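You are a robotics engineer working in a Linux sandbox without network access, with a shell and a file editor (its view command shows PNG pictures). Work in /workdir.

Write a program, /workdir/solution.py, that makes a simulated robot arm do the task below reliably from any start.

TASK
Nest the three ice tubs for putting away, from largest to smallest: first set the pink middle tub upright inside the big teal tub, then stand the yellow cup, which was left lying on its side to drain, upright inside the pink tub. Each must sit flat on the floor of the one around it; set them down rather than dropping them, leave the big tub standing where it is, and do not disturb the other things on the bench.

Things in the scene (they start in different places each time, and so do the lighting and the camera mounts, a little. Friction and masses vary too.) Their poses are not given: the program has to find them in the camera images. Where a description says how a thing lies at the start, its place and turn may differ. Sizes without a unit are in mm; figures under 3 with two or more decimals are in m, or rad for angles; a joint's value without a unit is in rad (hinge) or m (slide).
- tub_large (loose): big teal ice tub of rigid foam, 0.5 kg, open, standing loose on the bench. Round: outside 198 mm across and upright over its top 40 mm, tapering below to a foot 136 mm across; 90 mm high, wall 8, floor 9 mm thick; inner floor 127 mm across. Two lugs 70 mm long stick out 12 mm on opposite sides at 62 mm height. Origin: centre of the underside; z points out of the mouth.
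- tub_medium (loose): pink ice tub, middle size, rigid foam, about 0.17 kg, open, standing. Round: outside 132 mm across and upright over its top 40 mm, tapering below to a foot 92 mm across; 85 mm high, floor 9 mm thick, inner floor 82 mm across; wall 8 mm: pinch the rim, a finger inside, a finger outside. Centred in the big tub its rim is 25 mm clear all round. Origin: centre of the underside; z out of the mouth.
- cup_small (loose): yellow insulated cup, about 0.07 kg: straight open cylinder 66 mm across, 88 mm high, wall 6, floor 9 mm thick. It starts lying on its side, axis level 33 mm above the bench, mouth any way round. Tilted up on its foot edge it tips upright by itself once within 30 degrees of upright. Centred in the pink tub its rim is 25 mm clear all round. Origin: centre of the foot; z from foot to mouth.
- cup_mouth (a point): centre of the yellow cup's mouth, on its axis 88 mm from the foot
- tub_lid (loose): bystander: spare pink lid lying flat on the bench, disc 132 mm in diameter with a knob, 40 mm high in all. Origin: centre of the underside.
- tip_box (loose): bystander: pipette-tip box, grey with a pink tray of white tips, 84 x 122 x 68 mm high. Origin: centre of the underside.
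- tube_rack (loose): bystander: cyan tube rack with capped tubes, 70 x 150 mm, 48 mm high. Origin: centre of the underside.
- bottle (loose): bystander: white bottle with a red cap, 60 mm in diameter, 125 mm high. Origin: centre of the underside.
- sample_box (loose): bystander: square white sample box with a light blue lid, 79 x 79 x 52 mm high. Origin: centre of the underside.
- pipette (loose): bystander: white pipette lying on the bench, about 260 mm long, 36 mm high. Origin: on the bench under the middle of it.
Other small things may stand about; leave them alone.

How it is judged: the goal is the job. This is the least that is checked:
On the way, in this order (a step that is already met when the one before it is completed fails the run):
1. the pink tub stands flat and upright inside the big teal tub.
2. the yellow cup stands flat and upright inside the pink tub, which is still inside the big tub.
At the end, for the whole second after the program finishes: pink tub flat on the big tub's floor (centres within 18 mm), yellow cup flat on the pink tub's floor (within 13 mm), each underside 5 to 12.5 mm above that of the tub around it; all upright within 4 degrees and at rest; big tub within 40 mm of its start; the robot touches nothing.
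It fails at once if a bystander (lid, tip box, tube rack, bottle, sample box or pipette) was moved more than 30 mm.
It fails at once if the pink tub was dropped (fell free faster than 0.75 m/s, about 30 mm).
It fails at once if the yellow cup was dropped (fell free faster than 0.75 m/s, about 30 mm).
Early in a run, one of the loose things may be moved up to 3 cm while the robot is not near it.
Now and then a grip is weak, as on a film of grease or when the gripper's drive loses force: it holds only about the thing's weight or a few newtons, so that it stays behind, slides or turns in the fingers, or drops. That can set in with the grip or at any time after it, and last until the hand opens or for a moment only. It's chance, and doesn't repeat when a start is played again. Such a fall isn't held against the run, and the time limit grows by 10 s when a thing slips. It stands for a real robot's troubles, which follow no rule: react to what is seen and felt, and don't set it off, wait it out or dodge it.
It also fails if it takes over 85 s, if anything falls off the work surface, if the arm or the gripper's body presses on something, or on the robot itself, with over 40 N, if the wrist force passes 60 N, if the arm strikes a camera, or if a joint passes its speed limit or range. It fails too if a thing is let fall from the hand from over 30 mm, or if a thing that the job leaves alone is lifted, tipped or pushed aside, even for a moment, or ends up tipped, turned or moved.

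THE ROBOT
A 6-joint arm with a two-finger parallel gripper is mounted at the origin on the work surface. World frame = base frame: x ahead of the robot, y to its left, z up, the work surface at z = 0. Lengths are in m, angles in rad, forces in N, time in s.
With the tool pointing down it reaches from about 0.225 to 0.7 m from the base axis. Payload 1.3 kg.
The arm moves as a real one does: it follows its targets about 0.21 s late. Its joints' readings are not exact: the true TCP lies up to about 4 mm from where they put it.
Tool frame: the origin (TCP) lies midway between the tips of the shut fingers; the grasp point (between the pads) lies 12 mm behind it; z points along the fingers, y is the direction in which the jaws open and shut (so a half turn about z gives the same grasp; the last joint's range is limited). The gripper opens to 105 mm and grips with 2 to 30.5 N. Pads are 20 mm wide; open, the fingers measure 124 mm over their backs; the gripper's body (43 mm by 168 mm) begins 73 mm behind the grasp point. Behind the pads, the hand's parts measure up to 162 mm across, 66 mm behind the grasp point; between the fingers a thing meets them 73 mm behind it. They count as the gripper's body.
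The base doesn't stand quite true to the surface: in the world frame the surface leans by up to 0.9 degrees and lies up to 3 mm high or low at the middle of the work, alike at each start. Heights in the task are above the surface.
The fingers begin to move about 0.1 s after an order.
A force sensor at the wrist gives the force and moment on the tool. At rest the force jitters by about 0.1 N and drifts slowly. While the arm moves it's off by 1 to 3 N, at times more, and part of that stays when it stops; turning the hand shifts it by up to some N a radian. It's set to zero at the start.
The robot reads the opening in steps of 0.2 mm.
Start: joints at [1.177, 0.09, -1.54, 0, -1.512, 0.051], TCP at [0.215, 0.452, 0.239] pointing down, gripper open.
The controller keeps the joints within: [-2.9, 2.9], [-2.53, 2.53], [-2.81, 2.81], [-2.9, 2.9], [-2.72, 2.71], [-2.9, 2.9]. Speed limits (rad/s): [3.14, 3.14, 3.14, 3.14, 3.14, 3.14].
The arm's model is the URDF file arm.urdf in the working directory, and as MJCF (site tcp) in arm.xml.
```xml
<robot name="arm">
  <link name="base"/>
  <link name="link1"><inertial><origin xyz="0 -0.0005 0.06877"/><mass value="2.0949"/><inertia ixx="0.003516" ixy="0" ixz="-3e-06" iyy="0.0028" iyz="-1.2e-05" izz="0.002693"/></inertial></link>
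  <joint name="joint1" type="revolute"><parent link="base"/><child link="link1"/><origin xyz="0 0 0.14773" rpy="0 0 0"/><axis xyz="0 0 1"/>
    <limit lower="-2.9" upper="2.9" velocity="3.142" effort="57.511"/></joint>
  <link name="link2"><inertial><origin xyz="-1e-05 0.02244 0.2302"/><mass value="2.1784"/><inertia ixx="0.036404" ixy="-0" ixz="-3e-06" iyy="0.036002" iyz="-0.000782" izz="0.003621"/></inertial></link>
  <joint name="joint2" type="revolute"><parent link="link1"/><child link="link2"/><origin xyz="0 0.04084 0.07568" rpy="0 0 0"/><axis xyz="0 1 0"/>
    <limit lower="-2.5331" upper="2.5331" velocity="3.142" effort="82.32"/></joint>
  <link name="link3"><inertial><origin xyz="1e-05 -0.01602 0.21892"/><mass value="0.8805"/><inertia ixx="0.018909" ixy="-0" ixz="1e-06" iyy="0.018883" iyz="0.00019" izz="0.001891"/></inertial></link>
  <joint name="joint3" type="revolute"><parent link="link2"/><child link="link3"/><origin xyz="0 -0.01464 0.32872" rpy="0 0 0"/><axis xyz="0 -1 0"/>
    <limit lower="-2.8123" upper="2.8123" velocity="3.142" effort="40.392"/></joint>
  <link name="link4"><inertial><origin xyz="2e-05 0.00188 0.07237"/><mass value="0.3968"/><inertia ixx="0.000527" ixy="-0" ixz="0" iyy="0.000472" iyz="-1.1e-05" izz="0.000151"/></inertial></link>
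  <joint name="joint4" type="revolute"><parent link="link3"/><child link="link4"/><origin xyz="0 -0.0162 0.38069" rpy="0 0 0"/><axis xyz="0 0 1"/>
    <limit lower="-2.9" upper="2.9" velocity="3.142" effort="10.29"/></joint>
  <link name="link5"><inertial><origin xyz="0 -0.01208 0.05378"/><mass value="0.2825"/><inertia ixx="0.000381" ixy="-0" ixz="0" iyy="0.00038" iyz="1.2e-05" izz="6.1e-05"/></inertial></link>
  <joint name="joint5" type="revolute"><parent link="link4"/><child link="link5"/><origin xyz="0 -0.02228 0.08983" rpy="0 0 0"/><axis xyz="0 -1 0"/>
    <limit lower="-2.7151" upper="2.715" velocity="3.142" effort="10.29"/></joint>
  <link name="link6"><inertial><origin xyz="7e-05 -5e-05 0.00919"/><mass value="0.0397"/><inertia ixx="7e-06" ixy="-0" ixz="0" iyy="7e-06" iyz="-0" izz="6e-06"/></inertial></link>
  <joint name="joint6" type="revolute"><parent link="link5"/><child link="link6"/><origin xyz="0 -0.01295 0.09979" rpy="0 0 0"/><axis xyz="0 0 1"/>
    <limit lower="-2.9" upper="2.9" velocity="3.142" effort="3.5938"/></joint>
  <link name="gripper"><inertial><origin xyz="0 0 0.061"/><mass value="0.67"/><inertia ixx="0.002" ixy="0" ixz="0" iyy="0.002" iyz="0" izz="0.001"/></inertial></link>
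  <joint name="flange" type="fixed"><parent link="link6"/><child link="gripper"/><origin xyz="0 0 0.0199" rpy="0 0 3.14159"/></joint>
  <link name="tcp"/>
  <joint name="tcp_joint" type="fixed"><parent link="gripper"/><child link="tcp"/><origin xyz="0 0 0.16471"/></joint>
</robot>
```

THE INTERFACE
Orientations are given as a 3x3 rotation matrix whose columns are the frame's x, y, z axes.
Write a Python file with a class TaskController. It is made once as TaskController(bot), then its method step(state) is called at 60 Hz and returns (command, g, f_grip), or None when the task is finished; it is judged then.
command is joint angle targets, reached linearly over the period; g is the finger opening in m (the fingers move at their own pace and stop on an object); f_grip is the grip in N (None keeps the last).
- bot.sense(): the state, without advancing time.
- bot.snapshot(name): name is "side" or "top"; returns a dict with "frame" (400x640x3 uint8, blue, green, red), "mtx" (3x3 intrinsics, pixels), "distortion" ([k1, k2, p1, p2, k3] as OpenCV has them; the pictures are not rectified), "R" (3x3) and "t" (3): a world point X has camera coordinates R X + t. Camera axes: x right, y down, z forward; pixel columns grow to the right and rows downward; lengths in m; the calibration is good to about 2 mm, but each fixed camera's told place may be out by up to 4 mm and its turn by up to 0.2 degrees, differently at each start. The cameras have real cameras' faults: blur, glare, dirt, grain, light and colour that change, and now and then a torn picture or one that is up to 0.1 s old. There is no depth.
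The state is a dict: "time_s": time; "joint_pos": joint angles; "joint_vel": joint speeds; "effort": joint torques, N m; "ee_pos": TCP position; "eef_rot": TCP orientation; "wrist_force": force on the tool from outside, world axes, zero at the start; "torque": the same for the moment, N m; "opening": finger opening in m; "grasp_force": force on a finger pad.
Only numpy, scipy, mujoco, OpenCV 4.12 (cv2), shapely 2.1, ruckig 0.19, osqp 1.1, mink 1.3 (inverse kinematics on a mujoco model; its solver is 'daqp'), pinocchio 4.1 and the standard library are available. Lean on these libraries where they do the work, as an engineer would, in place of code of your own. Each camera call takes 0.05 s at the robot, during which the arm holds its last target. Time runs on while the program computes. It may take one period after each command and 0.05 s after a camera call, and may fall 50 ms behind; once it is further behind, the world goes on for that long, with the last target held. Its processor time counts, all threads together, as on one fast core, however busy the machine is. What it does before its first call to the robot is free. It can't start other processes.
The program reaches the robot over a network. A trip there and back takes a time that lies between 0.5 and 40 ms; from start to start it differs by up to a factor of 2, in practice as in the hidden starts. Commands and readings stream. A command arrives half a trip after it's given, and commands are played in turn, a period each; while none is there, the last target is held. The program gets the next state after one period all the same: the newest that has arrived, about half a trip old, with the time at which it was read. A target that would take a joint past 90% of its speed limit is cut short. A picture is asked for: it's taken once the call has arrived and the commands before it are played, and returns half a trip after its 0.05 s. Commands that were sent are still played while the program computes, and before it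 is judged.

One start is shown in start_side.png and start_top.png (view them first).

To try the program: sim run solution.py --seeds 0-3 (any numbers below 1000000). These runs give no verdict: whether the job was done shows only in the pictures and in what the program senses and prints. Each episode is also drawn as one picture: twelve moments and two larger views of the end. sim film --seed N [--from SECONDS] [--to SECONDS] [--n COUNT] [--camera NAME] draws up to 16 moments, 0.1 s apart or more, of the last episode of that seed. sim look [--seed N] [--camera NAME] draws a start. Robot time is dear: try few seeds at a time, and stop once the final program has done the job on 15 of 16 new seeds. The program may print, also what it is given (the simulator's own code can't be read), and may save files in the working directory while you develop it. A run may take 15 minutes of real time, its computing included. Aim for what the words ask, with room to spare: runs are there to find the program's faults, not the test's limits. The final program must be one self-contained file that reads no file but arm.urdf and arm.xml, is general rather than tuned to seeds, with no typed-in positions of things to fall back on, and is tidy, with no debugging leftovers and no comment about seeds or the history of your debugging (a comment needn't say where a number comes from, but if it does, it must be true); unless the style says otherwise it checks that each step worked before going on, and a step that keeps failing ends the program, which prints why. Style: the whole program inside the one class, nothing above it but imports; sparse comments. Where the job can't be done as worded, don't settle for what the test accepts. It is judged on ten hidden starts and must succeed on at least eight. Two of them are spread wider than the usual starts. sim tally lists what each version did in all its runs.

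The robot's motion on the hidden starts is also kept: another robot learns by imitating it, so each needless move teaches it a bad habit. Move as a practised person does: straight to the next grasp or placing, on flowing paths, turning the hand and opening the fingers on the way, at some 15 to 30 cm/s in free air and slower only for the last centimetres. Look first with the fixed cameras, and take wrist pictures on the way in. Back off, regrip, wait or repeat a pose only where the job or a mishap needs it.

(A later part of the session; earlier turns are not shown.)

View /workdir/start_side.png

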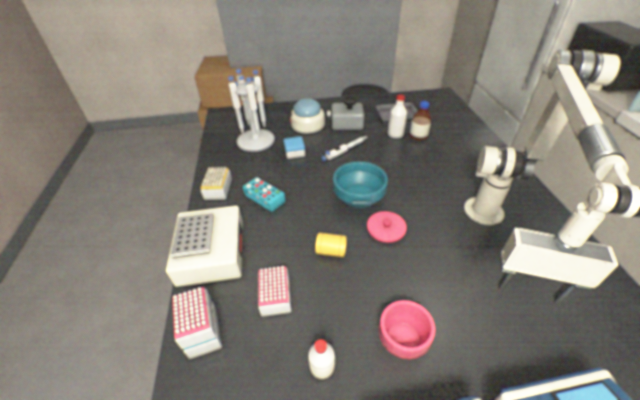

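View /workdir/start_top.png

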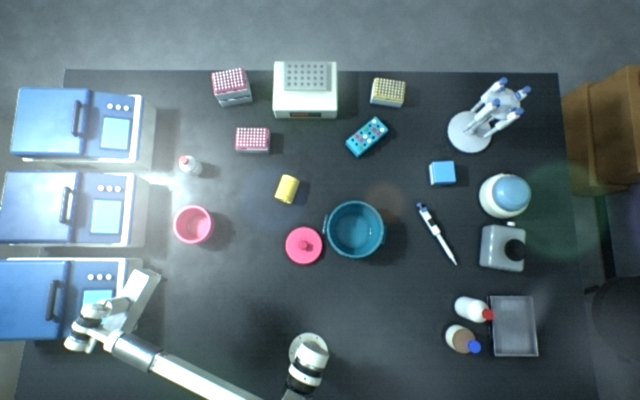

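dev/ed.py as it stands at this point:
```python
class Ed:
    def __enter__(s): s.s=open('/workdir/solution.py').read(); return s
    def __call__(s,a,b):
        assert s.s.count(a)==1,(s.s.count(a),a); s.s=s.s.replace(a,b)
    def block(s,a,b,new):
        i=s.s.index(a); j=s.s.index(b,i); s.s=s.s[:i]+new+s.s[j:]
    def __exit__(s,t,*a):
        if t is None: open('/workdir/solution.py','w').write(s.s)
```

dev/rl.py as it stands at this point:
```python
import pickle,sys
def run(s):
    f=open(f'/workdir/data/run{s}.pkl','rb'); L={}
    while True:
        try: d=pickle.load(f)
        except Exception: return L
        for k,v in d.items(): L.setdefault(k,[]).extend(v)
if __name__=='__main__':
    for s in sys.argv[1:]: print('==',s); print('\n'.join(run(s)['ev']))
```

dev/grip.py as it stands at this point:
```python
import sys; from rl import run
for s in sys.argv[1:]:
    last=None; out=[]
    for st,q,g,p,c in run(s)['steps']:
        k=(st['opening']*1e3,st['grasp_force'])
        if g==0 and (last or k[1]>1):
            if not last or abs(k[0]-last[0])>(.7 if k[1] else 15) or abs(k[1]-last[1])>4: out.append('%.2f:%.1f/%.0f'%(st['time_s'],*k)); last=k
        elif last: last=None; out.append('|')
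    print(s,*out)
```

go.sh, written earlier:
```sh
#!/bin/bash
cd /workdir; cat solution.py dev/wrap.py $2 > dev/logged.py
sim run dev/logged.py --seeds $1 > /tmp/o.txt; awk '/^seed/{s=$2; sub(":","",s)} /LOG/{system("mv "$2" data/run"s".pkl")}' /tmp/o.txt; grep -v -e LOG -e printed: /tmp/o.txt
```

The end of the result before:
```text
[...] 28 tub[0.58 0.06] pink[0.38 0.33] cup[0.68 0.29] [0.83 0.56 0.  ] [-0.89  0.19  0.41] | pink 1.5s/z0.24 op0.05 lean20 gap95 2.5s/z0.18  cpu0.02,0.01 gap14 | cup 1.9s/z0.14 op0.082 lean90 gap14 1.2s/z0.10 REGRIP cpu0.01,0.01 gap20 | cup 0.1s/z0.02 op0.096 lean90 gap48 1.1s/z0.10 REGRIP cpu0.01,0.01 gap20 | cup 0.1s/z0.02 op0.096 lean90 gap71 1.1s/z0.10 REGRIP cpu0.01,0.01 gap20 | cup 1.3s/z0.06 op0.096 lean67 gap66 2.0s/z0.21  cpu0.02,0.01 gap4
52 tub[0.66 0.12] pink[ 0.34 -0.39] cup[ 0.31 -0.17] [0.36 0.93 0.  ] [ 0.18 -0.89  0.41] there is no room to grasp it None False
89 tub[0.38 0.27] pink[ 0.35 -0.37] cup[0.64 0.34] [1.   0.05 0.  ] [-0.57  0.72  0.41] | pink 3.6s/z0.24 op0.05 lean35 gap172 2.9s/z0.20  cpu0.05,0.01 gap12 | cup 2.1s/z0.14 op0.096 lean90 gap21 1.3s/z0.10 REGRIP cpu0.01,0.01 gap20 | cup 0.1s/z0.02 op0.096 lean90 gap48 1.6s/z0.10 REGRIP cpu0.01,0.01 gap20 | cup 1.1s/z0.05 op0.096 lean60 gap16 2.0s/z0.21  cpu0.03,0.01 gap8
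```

```bash
cd /workdir/dev; python - <<'E'
from ed import Ed
with Ed() as r:
    r("""np.array(list(product(np.arange(0.3, 0.61, 0.02), np.arange(-0.36, 0.37, 0.02), [0.033])))
        room = self.gaps(spots, name)[np.r_[0, 2:len(self.poses) + 2]].min(0)""","""np.array([reach * self.direction(bearing, np.pi / 2) + 0.033 * self.UP
                          for reach in np.linspace(0.34, 0.58, 13) for bearing in np.linspace(-0.66, 0.66, 34)])
        room = np.delete(self.gaps(spots, name), 1, axis=0).min(0)""")
    r("""            # The clutter map overstates things, so it only adds to the cost.
""","""            # The clutter map overstates things, so touching it is costly but not ruled out.
            tight += 14 * (gaps[0] < 0.002)
""")
E
cd ..; export OMP_NUM_THREADS=1; python dev/stress.py lie 800;  python dev/plan.py | grep -e REGRIP -e MISHAP -e False -e 'op0.0[38]' -e 'op0.05 lean[1-9]'; bash dev/go.sh 100-105; python dev/rl.py 10{0..5} | grep -v -e ' fit ' -e 'mouth.* -\?0.00' -e '^0\.1. [fp]'; python dev/grip.py 10{0..5}
```

```bash
cd /workdir; sed -n 1,470p solution.py
```

```text
Counter({'regrip0': 640, 'regrip1': 160})
7 True 0.29 ?F 0.09 | pink 1.7s/z0.24 op0.05 lean0 gap174 3.4s/z0.19  cpu0.02,0.01 gap15 | cup 2.3s/z0.14 op0.096 lean90 gap44 1.4s/z0.10 REGRIP cpu0.01,0.01 gap20 | cup 0.9s/z0.04 op0.096 lean45 gap41 2.3s/z0.21  cpu0.03,0.01 gap13 [ 0.72 -1.69 -1.99]
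23 True 0.30 FF 1.47 | pink 2.5s/z0.24 op0.05 lean0 gap48 1.9s/z0.19  cpu0.02,0.01 gap15 | cup 2.5s/z0.14 op0.096 lean90 gap67 1.2s/z0.10 REGRIP cpu0.01,0.02 gap20 | cup 0.8s/z0.03 op0.096 lean67 gap11 2.6s/z0.20  cpu0.02,0.01 gap4 [ 1.18 -1.46 -1.97]
24 True 0.29 MM 1.69 | pink 2.5s/z0.24 op0.05 lean0 gap74 2.0s/z0.19  cpu0.02,0.01 gap15 | cup 1.7s/z0.14 op0.096 lean90 gap40 1.2s/z0.10 REGRIP cpu0.01,0.01 gap20 | cup 1.3s/z0.07 op0.096 lean52 gap15 2.0s/z0.21  cpu0.03,0.01 gap12 [ 0.9  -1.44  1.14]
31 True 0.29 FF 0.01 | pink 2.3s/z0.24 op0.05 lean0 gap126 2.7s/z0.19  cpu0.02,0.01 gap15 | cup 2.3s/z0.14 op0.096 lean90 gap49 1.4s/z0.10 REGRIP cpu0.01,0.01 gap20 | cup 0.9s/z0.04 op0.096 lean45 gap51 2.3s/z0.21  cpu0.03,0.01 gap13 [ 0.83 -1.28 -1.8 ]
seed 100: ran (18.3 s, 0.59 s of it while the program computed)
  peaks (forces smoothed over 0.04 s; joint_speed as a share of its limit): {'wrist_N': 7.73, 'joint_speed': 0.56}
    Done: all three are nested.
    offsets [ 0.7 -0.7] [ 0.5 -2.2] mouth 5.1
seed 101: ran (25.92 s, 0.71 s of it while the program computed)
  peaks (forces smoothed over 0.04 s; joint_speed as a share of its limit): {'wrist_N': 8.24, 'joint_speed': 0.63}
    13.3 s, yellow cup: it is held foot up
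    Done: all three are nested.
    offsets [ 1.1 -2.8] [-0.6 -3.8] mouth 4.4
seed 102: ran (23.63 s, 0.69 s of it while the program computed)
  peaks (forces smoothed over 0.04 s; joint_speed as a share of its limit): {'wrist_N': 6.39, 'joint_speed': 0.61}
    Done: all three are nested.
    offsets [ 0.9 -1.2] [ 0.4 -1.6] mouth 3.8
seed 103: ran (19.82 s, 0.57 s of it while the program computed)
  peaks (forces smoothed over 0.04 s; joint_speed as a share of its limit): {'wrist_N': 6.88, 'joint_speed': 0.31}
    Done: all three are nested.
    offsets [0.4 1.1] [0.3 0.8] mouth 5.0
seed 104: ran (17.83 s, 0.53 s of it while the program computed)
  peaks (forces smoothed over 0.04 s; joint_speed as a share of its limit): {'wrist_N': 4.2, 'joint_speed': 0.64}
    Done: all three are nested.
    offsets [-1.6  3.2] [0.2 0.9] mouth 5.4
seed 105: ran (22.37 s, 0.7 s of it while the program computed)
  peaks (forces smoothed over 0.04 s; joint_speed as a share of its limit): {'wrist_N': 6.86, 'joint_speed': 0.51}
    4.2 s, pink tub: it slipped in the fingers
    20.8 s, yellow cup: it is not where it was set down
    Done: all three are nested.
    offsets [2.3 1.8] [-0.9  6.5] mouth 4.6
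seed 100 drawn, picture: /workdir/pics/film_67_100.png
seed 101 drawn, picture: /workdir/pics/film_67_101.png
seed 102 drawn, picture: /workdir/pics/film_67_102.png
seed 103 drawn, picture: /workdir/pics/film_67_103.png
seed 104 drawn, picture: /workdir/pics/film_67_104.png
seed 105 drawn, picture: /workdir/pics/film_67_105.png
6 run
== 100
0.11   mouth side -1.30
0.11   mouth top 0.07
4.33 held w 9.3 lean 0 q [-0.2  0.6 -1.3  0.  -1.3  0.6]
6.58 lower [  0.5   5.  -93.9] turn 0 q [-0.6  0.1 -1.7  0.  -1.3 -0.1]
8.03 touch above 0.9 [ 369.9 -301.3   68.9]
8.32   mouth side 1.30
8.32   mouth top -0.09
8.32 pick cup
11.60 held w 65.7 lean 45 q [-0.1  0.3 -2.   1.  -1.  -2. ]
14.33   mouth side 0.85
14.33   mouth top 2.00
14.33 lower [ -0.9   0.6 -84.2] turn 0 q [-0.8  0.5 -1.4  0.5 -1.9  0.8]
15.81 touch above -0.2 [ 401.3 -241.8   90.5]
16.93   mouth side 1.67
16.93   mouth top 2.00
== 101
0.12   mouth side 0.02
2.55 held w 8.8 lean 0 q [ 0.8  0.4 -1.6  0.  -1.1  0. ]
6.03 lower [  0.5  -0.5 -94.7] turn 0 q [-0.5  0.1 -1.7  0.  -1.3 -0. ]
7.59 touch above -1.2 [ 401.9 -266.3   66.5]
7.89   mouth side 0.03
7.89 pick cup
10.80 held w 65.7 lean 45 q [ 0.2  1.1 -0.8 -0.7 -1.6 -1. ]
13.27   mouth side 0.19
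13.27   mouth top -2.00
13.38   mouth side -0.01
13.38   mouth top 2.00
15.79 lower [  0.    0.  -31.1] turn 0 q [ 0.4  0.8 -1.3 -0.7 -1.5 -0.9]
16.79 touch above 1.9 [583.2  13.4  26.4]
17.19 pick cup
19.40 held w 65.7 lean 52 q [-0.3  0.6 -1.5  0.7 -1.3 -2. ]
21.97   mouth side 0.87
21.97   mouth top 2.00
21.97 lower [ -2.7  -0.9 -85.4] turn 0 q [-0.8  0.5 -1.3  0.7 -1.9  0.8]
23.44 touch above -0.0 [ 429.2 -207.    90.9]
24.56   mouth side 1.21
24.56   mouth top 2.00
== 102
0.12   mouth top 0.27
4.48 held w 8.8 lean 0 q [-0.4  0.1 -1.9 -0.  -1.1 -0.9]
7.03 lower [ -2.4   2.  -94.7] turn 0 q [ 0.4  0.2 -1.6  0.  -1.3 -1.7]
8.51 touch above 0.8 [473.6 192.2  66. ]
8.81   mouth top 0.28
8.81 pick cup
11.72 held w 65.7 lean 90 q [-0.2  0.7 -1.2 -0.  -1.2 -0.3]
13.43   mouth side -0.70
13.43 lower [  0.    0.  -32.1] turn 0 q [-0.2  0.4 -1.5  0.  -1.2 -1.2]
14.49 touch above 0.9 [ 556.5 -143.5   23.8]
14.91   mouth side 1.30
14.91 pick cup
16.68 held w 65.7 lean 45 q [-0.6  0.6 -1.5  0.8 -1.3 -2.1]
19.63   mouth side 1.93
19.63   mouth top 2.00
19.63 lower [ -3.   -1.5 -89. ] turn 0 q [ 0.1  0.3 -1.6  0.8 -1.3  1.4]
21.14 touch above 0.7 [528.2 228.3  84.4]
22.26   mouth side 1.95
== 103
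0.11   mouth side -0.86
0.11   mouth top -0.18
3.56 held w 8.8 lean 0 q [ 0.1  0.3 -1.7 -0.  -1.1 -0.1]
6.28 lower [  6.   -5.5 -94. ] turn 0 q [-0.7  0.2 -1.6  0.  -1.4 -0.1]
7.78 touch above 0.0 [ 403.9 -354.3   68.4]
8.07   mouth side 0.56
8.07   mouth top 0.49
8.07 pick cup
12.30 held w 65.7 lean 52 q [ 0.6  0.1 -2.1  0.8 -0.4 -1.1]
15.83   mouth side 0.99
15.83   mouth top 2.00
15.83 lower [  2.9  -6.  -87.4] turn 0 q [-1.   0.3 -1.6  0.9 -1.5  1.2]
17.32 touch above 0.4 [ 439.6 -292.3   89.5]
18.44   mouth side 1.56
18.44   mouth top 2.00
== 104
0.11   mouth side -0.46
4.04 held w 8.8 lean 0 q [-0.4 -0.1 -2.1 -0.  -1.1 -0.9]
6.51 lower [  6.1   1.6 -93.5] turn 0 q [ 0.2  0.5 -1.2  0.  -1.4 -1.9]
8.03 touch above -0.5 [621.5  80.   66.5]
8.32   mouth side 0.38
8.32 pick cup
10.78 held w 65.7 lean 45 q [ 0.2  0.6 -1.5  0.7 -1.4 -2.2]
13.76   mouth side 1.48
13.76   mouth top 2.00
13.76 lower [  2.4   3.2 -88.2] turn 0 q [-0.1  0.7 -1.   0.8 -1.5  1.4]
15.33 touch above -1.3 [672.4 121.   85.2]
16.45   mouth side 1.95
16.45   mouth top 2.00
== 105
0.12   mouth side -0.03
3.40 held w 9.0 lean 0 q [ 0.3  0.3 -1.6 -0.  -1.2 -0.8]
4.69 relocate pink True [576.6  83.7  43. ] [ 0. -0. 10.]
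4.81 relocate pink True [576.6  83.7  43. ] [ 0. -0. 10.]
4.81 pick pink
6.81 held w 8.8 lean 0 q [ 0.2  0.3 -1.7  0.  -1.1 -1.7]
8.81 lower [ -0.8   1.1 -94.2] turn 0 q [ 0.5  0.4 -1.4 -0.  -1.4 -1.6]
10.34 touch above 0.6 [519.  271.5  65.8]
10.64   mouth side 0.05
10.64 pick cup
14.60 held w 65.7 lean 67 q [-1.   0.4 -1.7  0.5 -1.1 -1.8]
18.33   mouth side 1.60
18.33   mouth top 2.00
18.33 lower [ -0.6  -0.8 -90.9] turn 0 q [ 0.1  0.5 -1.5  1.2 -1.3  1.2]
19.71 touch above 3.1 [573.8 311.6  88.5]
20.99 relocate cup True [574.5 309.9  61.2] [-0.  0. 10.]
20.99   mouth side 1.16
20.99   mouth top 2.00
100 4.33:9.3/30 4.36:8.6/31 | 11.62:64.6/30 |
101 2.57:7.9/30 | 10.82:64.6/30 | 19.42:64.8/30 |
102 4.48:8.8/2 4.50:7.9/30 | 11.74:64.8/30 | 16.69:64.8/30 |
103 3.58:7.9/30 | 12.30:65.7/2 12.32:65.1/30 |
104 4.06:7.9/28 | 10.79:65.0/30 |
105 3.40:9.0/25 3.42:8.6/31 3.57:8.1/22 3.58:8.1/13 3.62:8.1/9 3.93:5.3/0 | 6.83:7.9/30 | 14.62:64.8/30 14.82:64.8/24 14.83:64.8/19 14.93:64.8/15 14.98:64.6/30 |
```

```text
from itertools import product
from types import SimpleNamespace as Record

import cv2
import mujoco
import numpy as np
import ruckig
from scipy.interpolate import BSpline, make_interp_spline
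from scipy.ndimage import distance_transform_edt
from scipy.optimize import least_squares
from scipy.spatial.transform import Rotation


class TaskController:
    """Nests the pink tub in the teal tub, then the yellow cup in the pink tub.

    The pink tub is pinched at its rim. The cup is taken near its mouth with a leaning hand, so
    that a quarter turn on the way stands it up. Poses are 4x4 matrices; a thing's pose lies
    halfway up its axis, with z towards its mouth.
    """

    class Mishap(Exception):
        """A step went wrong and may be tried again."""

    DT = 1 / 60
    UP = np.array([0.0, 0.0, 1.0])
    CAMERAS = ("side", "top")
    HOST = {"pink": "tub", "cup": "pink"}
    LABEL = {"tub": "teal tub", "pink": "pink tub", "cup": "yellow cup", "lid": "lid"}
    MAX_TRIES = 9

    # Solids of revolution, as (radius, height) from the underside up.
    OUTSIDE = {
        "tub": [(0.068, 0), (0.099, 0.05), (0.099, 0.09)],
        "pink": [(0.046, 0), (0.066, 0.045), (0.066, 0.085)],
        "cup": [(0.033, 0), (0.033, 0.088)],
        "lid": [(0.057, 0), (0.066, 0.01), (0.066, 0.02), (0.012, 0.04)],
        "bottle": [(0.032, 0), (0.032, 0.1), (0.018, 0.125)],
    }
    INSIDE = {
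        "tub": [(0, 0.009), (0.0635, 0.009), (0.091, 0.05), (0.091, 0.09)],
        "pink": [(0, 0.009), (0.041, 0.009), (0.058, 0.045), (0.058, 0.085)],
        "cup": [(0, 0.009), (0.027, 0.009), (0.027, 0.088)],
    }
    LUGS = [(0.099, 0.055), (0.111, 0.055), (0.111, 0.069), (0.099, 0.069)]
    FLOOR = 0.009
    WIDTH = {"pink": 0.008, "cup": 0.066}

    # Map of the bench: corner, cell size, rows (x) and columns (y).
    CORNER, CELL, GRID = np.array([0.1, -0.62]), 0.005, (150, 248)
    CLUTTER_HEIGHT, EQUIPMENT_HEIGHT = 0.07, 0.22

    # How far a fit may move a thing and turn it: along and about x, y, z of the world, or of the hand.
    RESTING = (0.03, 0.03, 1e-5, 1e-4, 1e-4, 0.5)
    FREE = (0.03, 0.03, 0.03, 0.5, 0.5, 0.5)
    PINCHED = (0.004, 0.004, 3e-4, 1e-4, 1e-4, 1e-4)
    GRIPPED = (0.004, 0.004, 0.004, 1e-4, 1e-4, 1e-4)
    SLIPPED = (0.03, 0.004, 0.03, 1e-4, 0.5, 1e-4)

    SPEED, CREEP = 0.28, 0.02
    JOINT_SPEED = np.array([1.2, 1.2, 1.4, 1.7, 1.7, 2.0])
    GRIP = 30.0
    MARGIN = 0.02

    def __init__(self, bot):
        cv2.setNumThreads(1)
        self.bot = bot
        self.model = mujoco.MjModel.from_xml_path("arm.xml")
        self.data = mujoco.MjData(self.model)
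        self.height = {name: rings[-1][1] for name, rings in self.OUTSIDE.items()}
        self.fields = {name: self.distance_field(name) for name in self.OUTSIDE}
        self.spins = np.tile(np.eye(4), (24, 1, 1))
        self.spins[:, :3, :3] = Rotation.from_rotvec(np.outer(np.arange(24) * np.pi / 12, self.UP)).as_matrix()
        self.hand_balls = self.hand_model()
        self.grasps = {
            "pink": self.grasp_table(0.062, (0, -20, 20, -35, 35, -52, 52), (0.026,), (0.05, 0.03)),
            "cup": self.grasp_table(0, (0, 25, 37, 45, 52, 60, 67, 78, 90, 110, 135), (0.031, 0.01, -0.02), (0.096, 0.082)),
        }
        self.poses = {}
        self.shift = {camera: np.zeros(2) for camera in self.CAMERAS}
        self.eyes = {}
        self.clutter = np.zeros(self.GRID, bool)
        self.clutter_gap = None
        self.mouth_evidence = 0.0
        self.held = None
        self.fallen = set()
        self.state = bot.sense()
        self.q = np.array(self.state["joint_pos"])
        self.opening = self.state["opening"]
        self.job = self.run()

    def step(self, state):
        self.state = state
        try:
            next(self.job)
        except StopIteration:
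            return None
        return self.q.copy(), self.opening, self.GRIP

    # ---- The job ----

    def run(self):
        if not any(self.survey() for _ in range(self.MAX_TRIES)):
            print("Giving up: the two tubs and the cup cannot all be found.")
            return
        tries = dict.fromkeys(self.HOST, 0)
        name, unsure = "pink", False
        while name:
            tries[name] += 1
            if tries[name] > self.MAX_TRIES:
                print(f"Giving up: the {self.LABEL[name]} is not in place after {self.MAX_TRIES} tries.")
                return
            try:
                if unsure:
                    yield from self.recover(name)
                if self.held or not self.seated(name):
                    if not self.held:
                        yield from self.pick(name)
                    yield from self.put(name)
                name, unsure = next((n for n in self.HOST if not self.seated(n)), None), False
            except self.Mishap as why:
                print(f"{self.state['time_s']:.1f} s, {self.LABEL[name]}: {why}")
                unsure = True
        print("Done: all three are nested.")

    def seat(self, name):
        host = self.HOST[name]
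        return self.poses[host][:3, 3] + (self.FLOOR + (self.height[name] - self.height[host]) / 2) * self.UP

    def seated(self, name):
        error = self.poses[name][:3, 3] - self.seat(name)
        # What fell into its host may be caught askew on the tapered wall, too slightly to see.
        slack = 0.025 if name not in self.fallen else 0.01 if name == "pink" else 0
        return np.hypot(*error[:2]) < slack and abs(error[2]) < 0.01 and self.poses[name][2, 2] > np.cos(0.17)

    def pick(self, name):
        path, opening = self.plan_pick(name)
        targets, to_go = self.schedule(path)
        near = np.argmax(to_go < min(0.06, to_go[0] / 2))
        yield from self.follow(targets[:near], opening)
        if to_go[0] > 0.1 and not self.still_there(name):
            path, opening = self.plan_pick(name)
            targets, near = self.schedule(path)[0], 0
        self.opening = opening
        yield from self.wait(lambda: abs(self.state["opening"] - opening) < 0.015)
        yield from self.follow(targets[near:])
        yield from self.wait(lambda: self.lag() < 0.004)
        self.opening = 0.0
        yield from self.wait(lambda: self.state["opening"] < self.WIDTH[name] + 0.002, 1.0)
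        if abs(self.state["opening"] - self.WIDTH[name]) > 0.005:
            yield from self.release(opening)
            raise self.Mishap("the fingers missed it")
        self.held = Record(name=name, grasp=np.linalg.inv(self.centred(name, self.poses[name])) @ self.hand(),
                           width=self.state["opening"], leeway=0.009)

    def put(self, name):
        path, nesting = self.plan_put(name)
        yield from self.follow(self.schedule(path)[0])
        yield from self.wait(lambda: self.lag() < 0.0025)
        views = self.look()
        planned = self.poses[name]
        self.check_grip()
        self.measure_held(views)
        pose = self.poses[name]
        if self.differs(planned, pose, 0.025, 0.25):
            raise self.Mishap("it has shifted in the fingers")
        if nesting and pose[2, 2] < 0:
            raise self.Mishap("it is held foot up")
        if nesting:
            self.track(views, self.HOST[name])
        goal = self.frame(self.seat(name), self.UP) if nesting else self.rest_pose(name, pose)
        yield from self.lower(pose, goal)
        self.poses[name] = goal
        self.fallen.discard(name)
        yield from self.release(self.held.width + (0.009 if nesting else 0.03))
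        if self.seated("cup"):
            yield from self.rise(0.07)
        views = self.look()
        if not self.confirm(views, name):
            raise self.Mishap("it is not where it was set down")
        self.take_stock(views, name)

    def lower(self, pose, goal):
        """Takes the held thing from its pose down to the goal, until the wrist feels it land."""
        hand, drop = self.hand(), pose[2, 3] - goal[2, 3]
        turn = Rotation.from_rotvec(np.cross(pose[:3, 2], goal[:3, 2])).as_matrix()
        hand[:3] = np.c_[turn @ hand[:3, :3], goal[:3, 3] + turn @ (hand[:3, 3] - pose[:3, 3])]
        expected = hand[2, 3]
        hand[2, 3] -= 0.012
        path = self.route(hand, self.opening, 0 * self.UP, 0.8 * drop * self.UP, checked=False)
        if path is None:
            raise self.Mishap("there is no way down")
        targets, _ = self.schedule(path, creep=0.009 + self.held.leeway)
        loads = []
        for q in np.vstack([targets, np.tile(targets[-1], (12, 1))]):
            self.q = q
            yield
            self.check_grip()
            loads.append([self.state["wrist_force"][2], *self.state["torque"]])
            change = np.array(loads[-3:]) - np.median(loads[-24:], 0)
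            push, moment = change[:, 0], np.linalg.norm(change[:, 1:], axis=1)
            above = self.state["ee_pos"][2] - expected
            light_touch = (push > 2).all() or ((push > 0.8) & (moment > 0.06)).all()
            if push[-1] > 5 or light_touch and above < self.held.leeway:
                self.q = np.array(self.state["joint_pos"])
                break
        if above > self.held.leeway:
            self.held.leeway += 0.006
            yield from self.rise(max(drop - above, 0.01))
            raise self.Mishap(f"it touched {1000 * above:.0f} mm too high")

    def release(self, opening):
        self.held, self.opening = None, opening
        yield from self.wait(lambda: self.state["opening"] > opening - 0.004)

    def rise(self, height):
        goal = self.fk(self.q)
        goal[2, 3] += height
        path = self.route(goal, self.opening, 0.3 * height * self.UP, -0.3 * height * self.UP, checked=False)
        if path is not None:
            yield from self.follow(self.schedule(path)[0], guarded=False)

    def recover(self, name):
        """Finds out where the thing is after a mishap, in the hand or not."""
        yield from self.wait(lambda: self.lag() < 0.0025)
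        if self.held:
            yield from self.wait(lambda: self.state["grasp_force"] > 1.5 or self.state["opening"] < 0.003, 0.4)
            if self.state["opening"] > self.WIDTH[name] - 0.003 and self.state["grasp_force"] > 0.5:
                self.held.width = self.state["opening"]
                self.measure_held(self.look())
                return
            self.held = None
            self.fallen.add(name)
        if self.state["ee_pos"][2] < 0.13:
            yield from self.rise(0.15 - self.state["ee_pos"][2])
        for _ in range(3):
            if self.watch(name):
                return
            yield from self.clear_view()
        raise self.Mishap("it cannot be seen at rest")

    def clear_view(self):
        """Swings the arm aside, away from the side camera if there is room."""
        goal = self.spins[-2 if self.q[0] > -0.4 else 3] @ self.fk(self.q)
        goal[2, 3] = max(goal[2, 3], 0.2)
        path = self.route(goal, self.opening, 0.02 * self.UP, 0 * self.UP)
        if path:
            yield from self.follow(self.schedule(path)[0])

    # ---- Motion ----

    def hand(self):
        pose = np.eye(4)
        pose[:3] = np.c_[self.state["eef_rot"], self.state["ee_pos"]]
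        return pose

    def lag(self):
        return np.linalg.norm(self.fk(self.q)[:3, 3] - self.state["ee_pos"])

    def wait(self, done, limit=0.8):
        for _ in range(round(limit / self.DT)):
            if done():
                return
            yield

    def check_grip(self):
        if self.held and abs(self.state["opening"] - self.held.width) > 0.004:
            raise self.Mishap("it slipped in the fingers")

    def follow(self, targets, opening=None, guarded=True):
        """Plays joint targets; the fingers take the opening once clear of where they began."""
        start, forces = np.array(self.state["ee_pos"]), []
        for i, q in enumerate(targets):
            self.q = q
            tcp = self.state["ee_pos"]
            if opening and (tcp[2] > 0.125 or np.linalg.norm(tcp - start) > 0.035):
                self.opening = opening
            yield
            if not guarded:
                continue
            forces.append(self.state["wrist_force"])
            if np.linalg.norm(forces[-1] - forces[max(i - 20, 0)]) > 12 and np.linalg.norm(forces[-1]) > 12:
                yield from self.follow(targets[max(i - 40, 0):max(i - 14, 1)][::-1], guarded=False)
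                raise self.Mishap("the hand met something on the way")
            try:
                self.check_grip()
            except self.Mishap:
                ahead = i + np.cumsum(np.linspace(1, 0, 12))
                braking = [np.interp(ahead, np.arange(len(targets)), joint) for joint in targets.T]
                yield from self.follow(np.transpose(braking), guarded=False)
                raise

    def schedule(self, path, creep=0.0):
        """Times a path; returns the joint targets and the way still to go at each."""
        steps = np.linalg.norm(np.diff(path.points, axis=0), axis=1)
        to_go = np.r_[np.cumsum(steps[::-1])[::-1], 0]
        last = self.CREEP if creep else 0.12
        speed = np.minimum(self.SPEED, np.sqrt(last ** 2 + 0.8 * np.maximum(to_go[1:] - creep, 0)))
        heading = np.diff(path.points, axis=0) / (steps[:, None] + 1e-9)
        radius = steps / (np.linalg.norm(np.gradient(heading, axis=0), axis=1) + 1e-9)
        speed = np.minimum(speed, np.sqrt(0.01 + 1.0 * radius))
        spans = np.c_[steps / speed, np.diff(path.joints, axis=0) / self.JOINT_SPEED]
        clock = np.r_[0, np.cumsum(np.linalg.norm(spans, 6, axis=1) + 1e-6)]
        ramp, profile = ruckig.InputParameter(1), ruckig.Trajectory(1)
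        ramp.current_position, ramp.target_position = [0.0], [clock[-1]]
        ramp.max_velocity, ramp.max_acceleration, ramp.max_jerk = [1.0], [3.5], [25.0]
        ruckig.Ruckig(1).calculate(ramp, profile)
        ticks = [profile.at_time(t)[0][0] for t in np.arange(self.DT, profile.duration + self.DT, self.DT)]
        return make_interp_spline(clock, path.joints, k=1)(ticks), np.interp(ticks, clock, to_go)

    def route(self, goal, opening, way_out, way_in, checked=True):
        """A rounded path to a hand pose, arched just enough to clear everything, or None."""
        start, end, q_end = self.fk(self.q)[:3, 3], goal[:3, 3], self.ik(goal[None])[0][0]
        span = np.hypot(*(end - start)[:2])
        bend = 0.15 / max(span, 0.45)
        basis = BSpline(np.r_[0, 0, 0, 0:6, 5, 5, 5], np.eye(8), 3)(np.linspace(0, 5, 71))
        blend = basis @ [0, 0, 0, bend, 1 - bend, 1, 1, 1]
        hands = np.array([self.fk(self.q + w * (q_end - self.q)) for w in blend])
        openings = self.opening + (opening - self.opening) * np.minimum(2 * blend, 1)
        load = (self.held.name, self.held.grasp) if self.held else ()

        # Near either end, the path need be no clearer than the straight way up from there.
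        needed, sweep = self.MARGIN, span + 0.1 * np.abs(q_end - self.q).max()
        for k, away in (0, blend), (-1, 1 - blend):
            column = np.repeat(hands[[k]], 8, axis=0)
            column[:, 2, 3] += np.linspace(0, 0.07, 8)
            tightest = self.hand_gaps(column, openings[k], *load).min(1, keepdims=True)
            needed = np.minimum(needed, tightest - 0.003 + 0.2 * sweep * away)
        arch = np.zeros(2)
        for _ in range(14):
            a, b = start + way_out + arch[0] * self.UP, end + way_in + arch[1] * self.UP
            hands[:, :3, 3] = basis @ [start, start + way_out / 2, a, a + bend * (b - a),
                                       b + bend * (a - b), b, end + way_in / 2, end]
            lack = (needed - self.hand_gaps(hands, openings, *load)).max(0)
            if lack.max() <= 0 or not checked:
                break
            worst = blend[lack.argmax()]
            arch += (0.01 + lack.max() / 2) * np.minimum([2 - 2 * worst, 2 * worst], 1)
        else:
            return None
        joints, reached = self.ik(hands)
        if not reached.all() or np.abs(np.diff(np.vstack([self.q, joints]), axis=0)).max() > 0.3:
            return None
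        return Record(joints=joints, points=hands[:, :3, 3])

    def fk(self, q):
        self.data.qpos[:] = q
        mujoco.mj_kinematics(self.model, self.data)
        pose, tcp = np.eye(4), self.data.site("tcp")
        pose[:3, :3], pose[:3, 3] = tcp.xmat.reshape(3, 3), tcp.xpos
        return pose

    def ik(self, hands):
        """Elbow-up joint angles for many hand poses at once, and which of them are reached."""
        link = self.model.body_pos[1:]
        upper, fore = link[2, 2], link[3:5, 2].sum()
        aside, wrist_aside = link[1:4, 1].sum(), link[4:6, 1].sum()
        tool = link[5:, 2].sum() + self.model.site("tcp").pos[2]
        centre = hands[:, :3, 3] - tool * hands[:, :3, 2] - link[:2, 2].sum() * self.UP
        hinge = np.zeros_like(centre)
        # The closed form needs the direction of the wrist's sideways offset, so it is iterated.
        for _ in range(8):
            x, y, z = (centre - wrist_aside * hinge).T
            out = np.sqrt(np.maximum(x * x + y * y - aside ** 2, 1e-6))
            q1 = np.arctan2(y, x) - np.arctan2(aside, out)
            q3 = -np.arccos(np.clip((out ** 2 + z ** 2 - upper ** 2 - fore ** 2) / (2 * upper * fore), -1, 1))
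            q2 = np.arctan2(out, z) + np.arctan2(fore * np.sin(q3), upper + fore * np.cos(q3))
            forearm = Rotation.from_euler("ZY", np.c_[q1, q2 - q3]).as_matrix()
            wrist = forearm.transpose(0, 2, 1) @ hands[:, :3, :3]
            q4 = np.arctan2(wrist[:, 1, 2], wrist[:, 0, 2])
            before, hinge = hinge, np.cos(q4)[:, None] * forearm[:, :, 1] - np.sin(q4)[:, None] * forearm[:, :, 0]
        q5 = -np.arccos(np.clip(wrist[:, 2, 2], -1, 1))
        q = np.c_[q1, q2, q3, q4, q5, np.arctan2(-wrist[:, 2, 1], wrist[:, 2, 0])]
        within = (np.abs(q) < self.model.jnt_range[:, 1] - 0.08).all(1) & (q3 < -0.25) & (q5 < -0.2) & (q5 > -2.3)
        return q, within & (np.linalg.norm(hinge - before, axis=1) < 0.01)

    # ---- Choice of grasp and placing ----

    def grasp_table(self, radius, leans, heights, openings):
        """Hand poses in a thing's frame, leaning about the jaws' axis from straight into its mouth."""
        poses, widths = [], []
        for lean, height, opening in product(leans, heights, openings):
            pose = np.eye(4)
            pose[:3, :3] = Rotation.from_euler("y", 180 + lean, degrees=True).as_matrix()
            pose[:3, 3] = [0, radius, height] + 0.012 * pose[:3, 2]
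            poses.append(pose)
            widths.append(opening)
        return Record(poses=np.array(poses), openings=np.array(widths))

    def options(self, pose, grasps, openings, carried=None, least_gap=0.002, jaw_slope=0.8, lifted=0.0):
        """Rates each grasp at each turn about the axis of a thing at the pose; unusable ones cost inf."""
        hands = pose @ self.spins @ grasps[:, None]
        cost, joints = np.full(hands.shape[:2], np.inf), np.zeros(hands.shape[:2] + (6,))
        use = (hands[..., 2, 2] < -0.25) & (np.abs(hands[..., 2, 1]) < jaw_slope)
        if use.any():
            low, high = hands[use], hands[use]
            high[:, 2, 3] += 0.12
            joints[use], reached = self.ik(low)
            use[use] = reached & self.ik(high)[1]
        if use.any():
            q, openings, coming = joints[use], np.broadcast_to(np.c_[openings], use.shape)[use], hands[use]
            gaps = self.hand_gaps(hands[use], openings, carried)
            if lifted:
                coming[:, 2, 3] += lifted
                gaps = np.minimum(gaps, self.hand_gaps(coming, openings))
            tight = 3 * (np.maximum(1 - gaps / self.MARGIN, 0) ** 2).sum(0)
            strained = 4 * np.maximum([q[:, 2] + 0.7, q[:, 4] + 0.55, -2 - q[:, 4], np.abs(q[:, 5]) - 2.5], 0).sum(0)
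            # The clutter map overstates things, so touching it is costly but not ruled out.
            tight += 14 * (gaps[0] < 0.002)
            cost[use] = np.where(gaps[1:].min(0) > least_gap, tight + strained, np.inf)
        return Record(hands=hands, joints=joints, cost=cost)

    def nest_options(self, name, grasps):
        found = self.options(self.frame(self.seat(name), self.UP), grasps, self.WIDTH[name], name)
        use = np.isfinite(found.cost)
        if use.any():
            balls = self.robot_balls(found.hands[use], found.joints[use])
            watched = self.seat(name) + [(0, 0, 0.13), (0, 0, 0.07), (0.06, 0, 0.04), (-0.06, 0, 0.04), (0, 0.06, 0.04)]
            for camera, worth in ("side", 2.5), ("top", 1.5):
                gaps = self.sight_gap(self.eyes[camera], watched, balls)
                found.cost[use] += worth * np.clip(0.7 - gaps / 0.02, 0, 1).mean(1)
        return found

    def effort(self, q0, q1):
        return np.linalg.norm((q1 - q0) / self.JOINT_SPEED, axis=-1)

    def half_turn(self, q):
        turned = q.copy()
        turned[..., 5] -= np.copysign(np.pi, q[..., 5])
        return turned

    def plan_pick(self, name):
        """The path to the grasp that is best for both picking and nesting, and its opening."""
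        table = self.grasps[name]
        pose = self.frame(self.poses[name][:3, 3], self.poses[name][:3, 2])
        for least_gap, jaw_slope in (0.0065, 0.15), (-0.001, 0.8):
            picks = self.options(pose, table.poses, table.openings, None, least_gap, jaw_slope, 0.04 * (name == "cup"))
            for turned, i, j in self.ranked(self.pick_costs(name, picks)):
                hand = picks.hands[i, j] @ self.spins[12 * turned]
                path = self.route(hand, table.openings[i], *self.ways(name, hand))
                if path:
                    return path, table.openings[i]
        raise self.Mishap("there is no room to grasp it")

    def pick_costs(self, name, picks):
        """What each grasp costs from here to the nest, without and with a half turn of the hand."""
        rows = np.isfinite(picks.cost).any(1)
        grasps, hands = self.grasps[name].poses[rows], picks.hands[rows]
        puts = self.nest_options(name, grasps)
        reach = np.linalg.norm(hands[..., :3, 3] - self.state["ee_pos"], axis=-1)
        awkward = 0.5 * reach / self.SPEED + 2 * ~self.poised(hands) + 8 * np.maximum(hands[..., 2, 2] + 0.7, 0)
        along = np.abs(grasps[:, 2, 2, None])
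        totals = np.full((2,) + picks.cost.shape, np.inf)
        q0, q1 = picks.joints[rows], puts.joints
        for total in totals:
            there = np.where(np.abs(q0[..., 5]) < 2.7, picks.cost[rows], np.inf) + self.effort(self.q, q0)
            nested = np.where(np.abs(q1[..., 5]) < 2.7, puts.cost, np.inf)
            onward = (self.effort(q0[:, :, None], q1[:, None]) + nested[:, None]).min(2)
            # The tub is best pinched along its axis; a grasp across the cup serves to lay it down better.
            onward = np.minimum(onward, 20 + 2 * along) if name == "cup" else np.minimum(onward, 30) + 40 * (1 - along)
            total[rows] = there + awkward + onward
            q0, q1 = self.half_turn(q0), self.half_turn(q1)
        return totals

    def poised(self, goals):
        """Whether the hand is already over a grasp, its jaws about in line."""
        hand = self.fk(self.q)
        offset, jaws = hand[:3, 3] - goals[..., :3, 3], goals[..., :3, 1]
        beside = np.abs((offset * jaws).sum(-1))
        return (np.linalg.norm(offset[..., :2], axis=-1) < 0.09) & (beside < 0.04) & (jaws @ hand[:3, 1] > 0.9)
```

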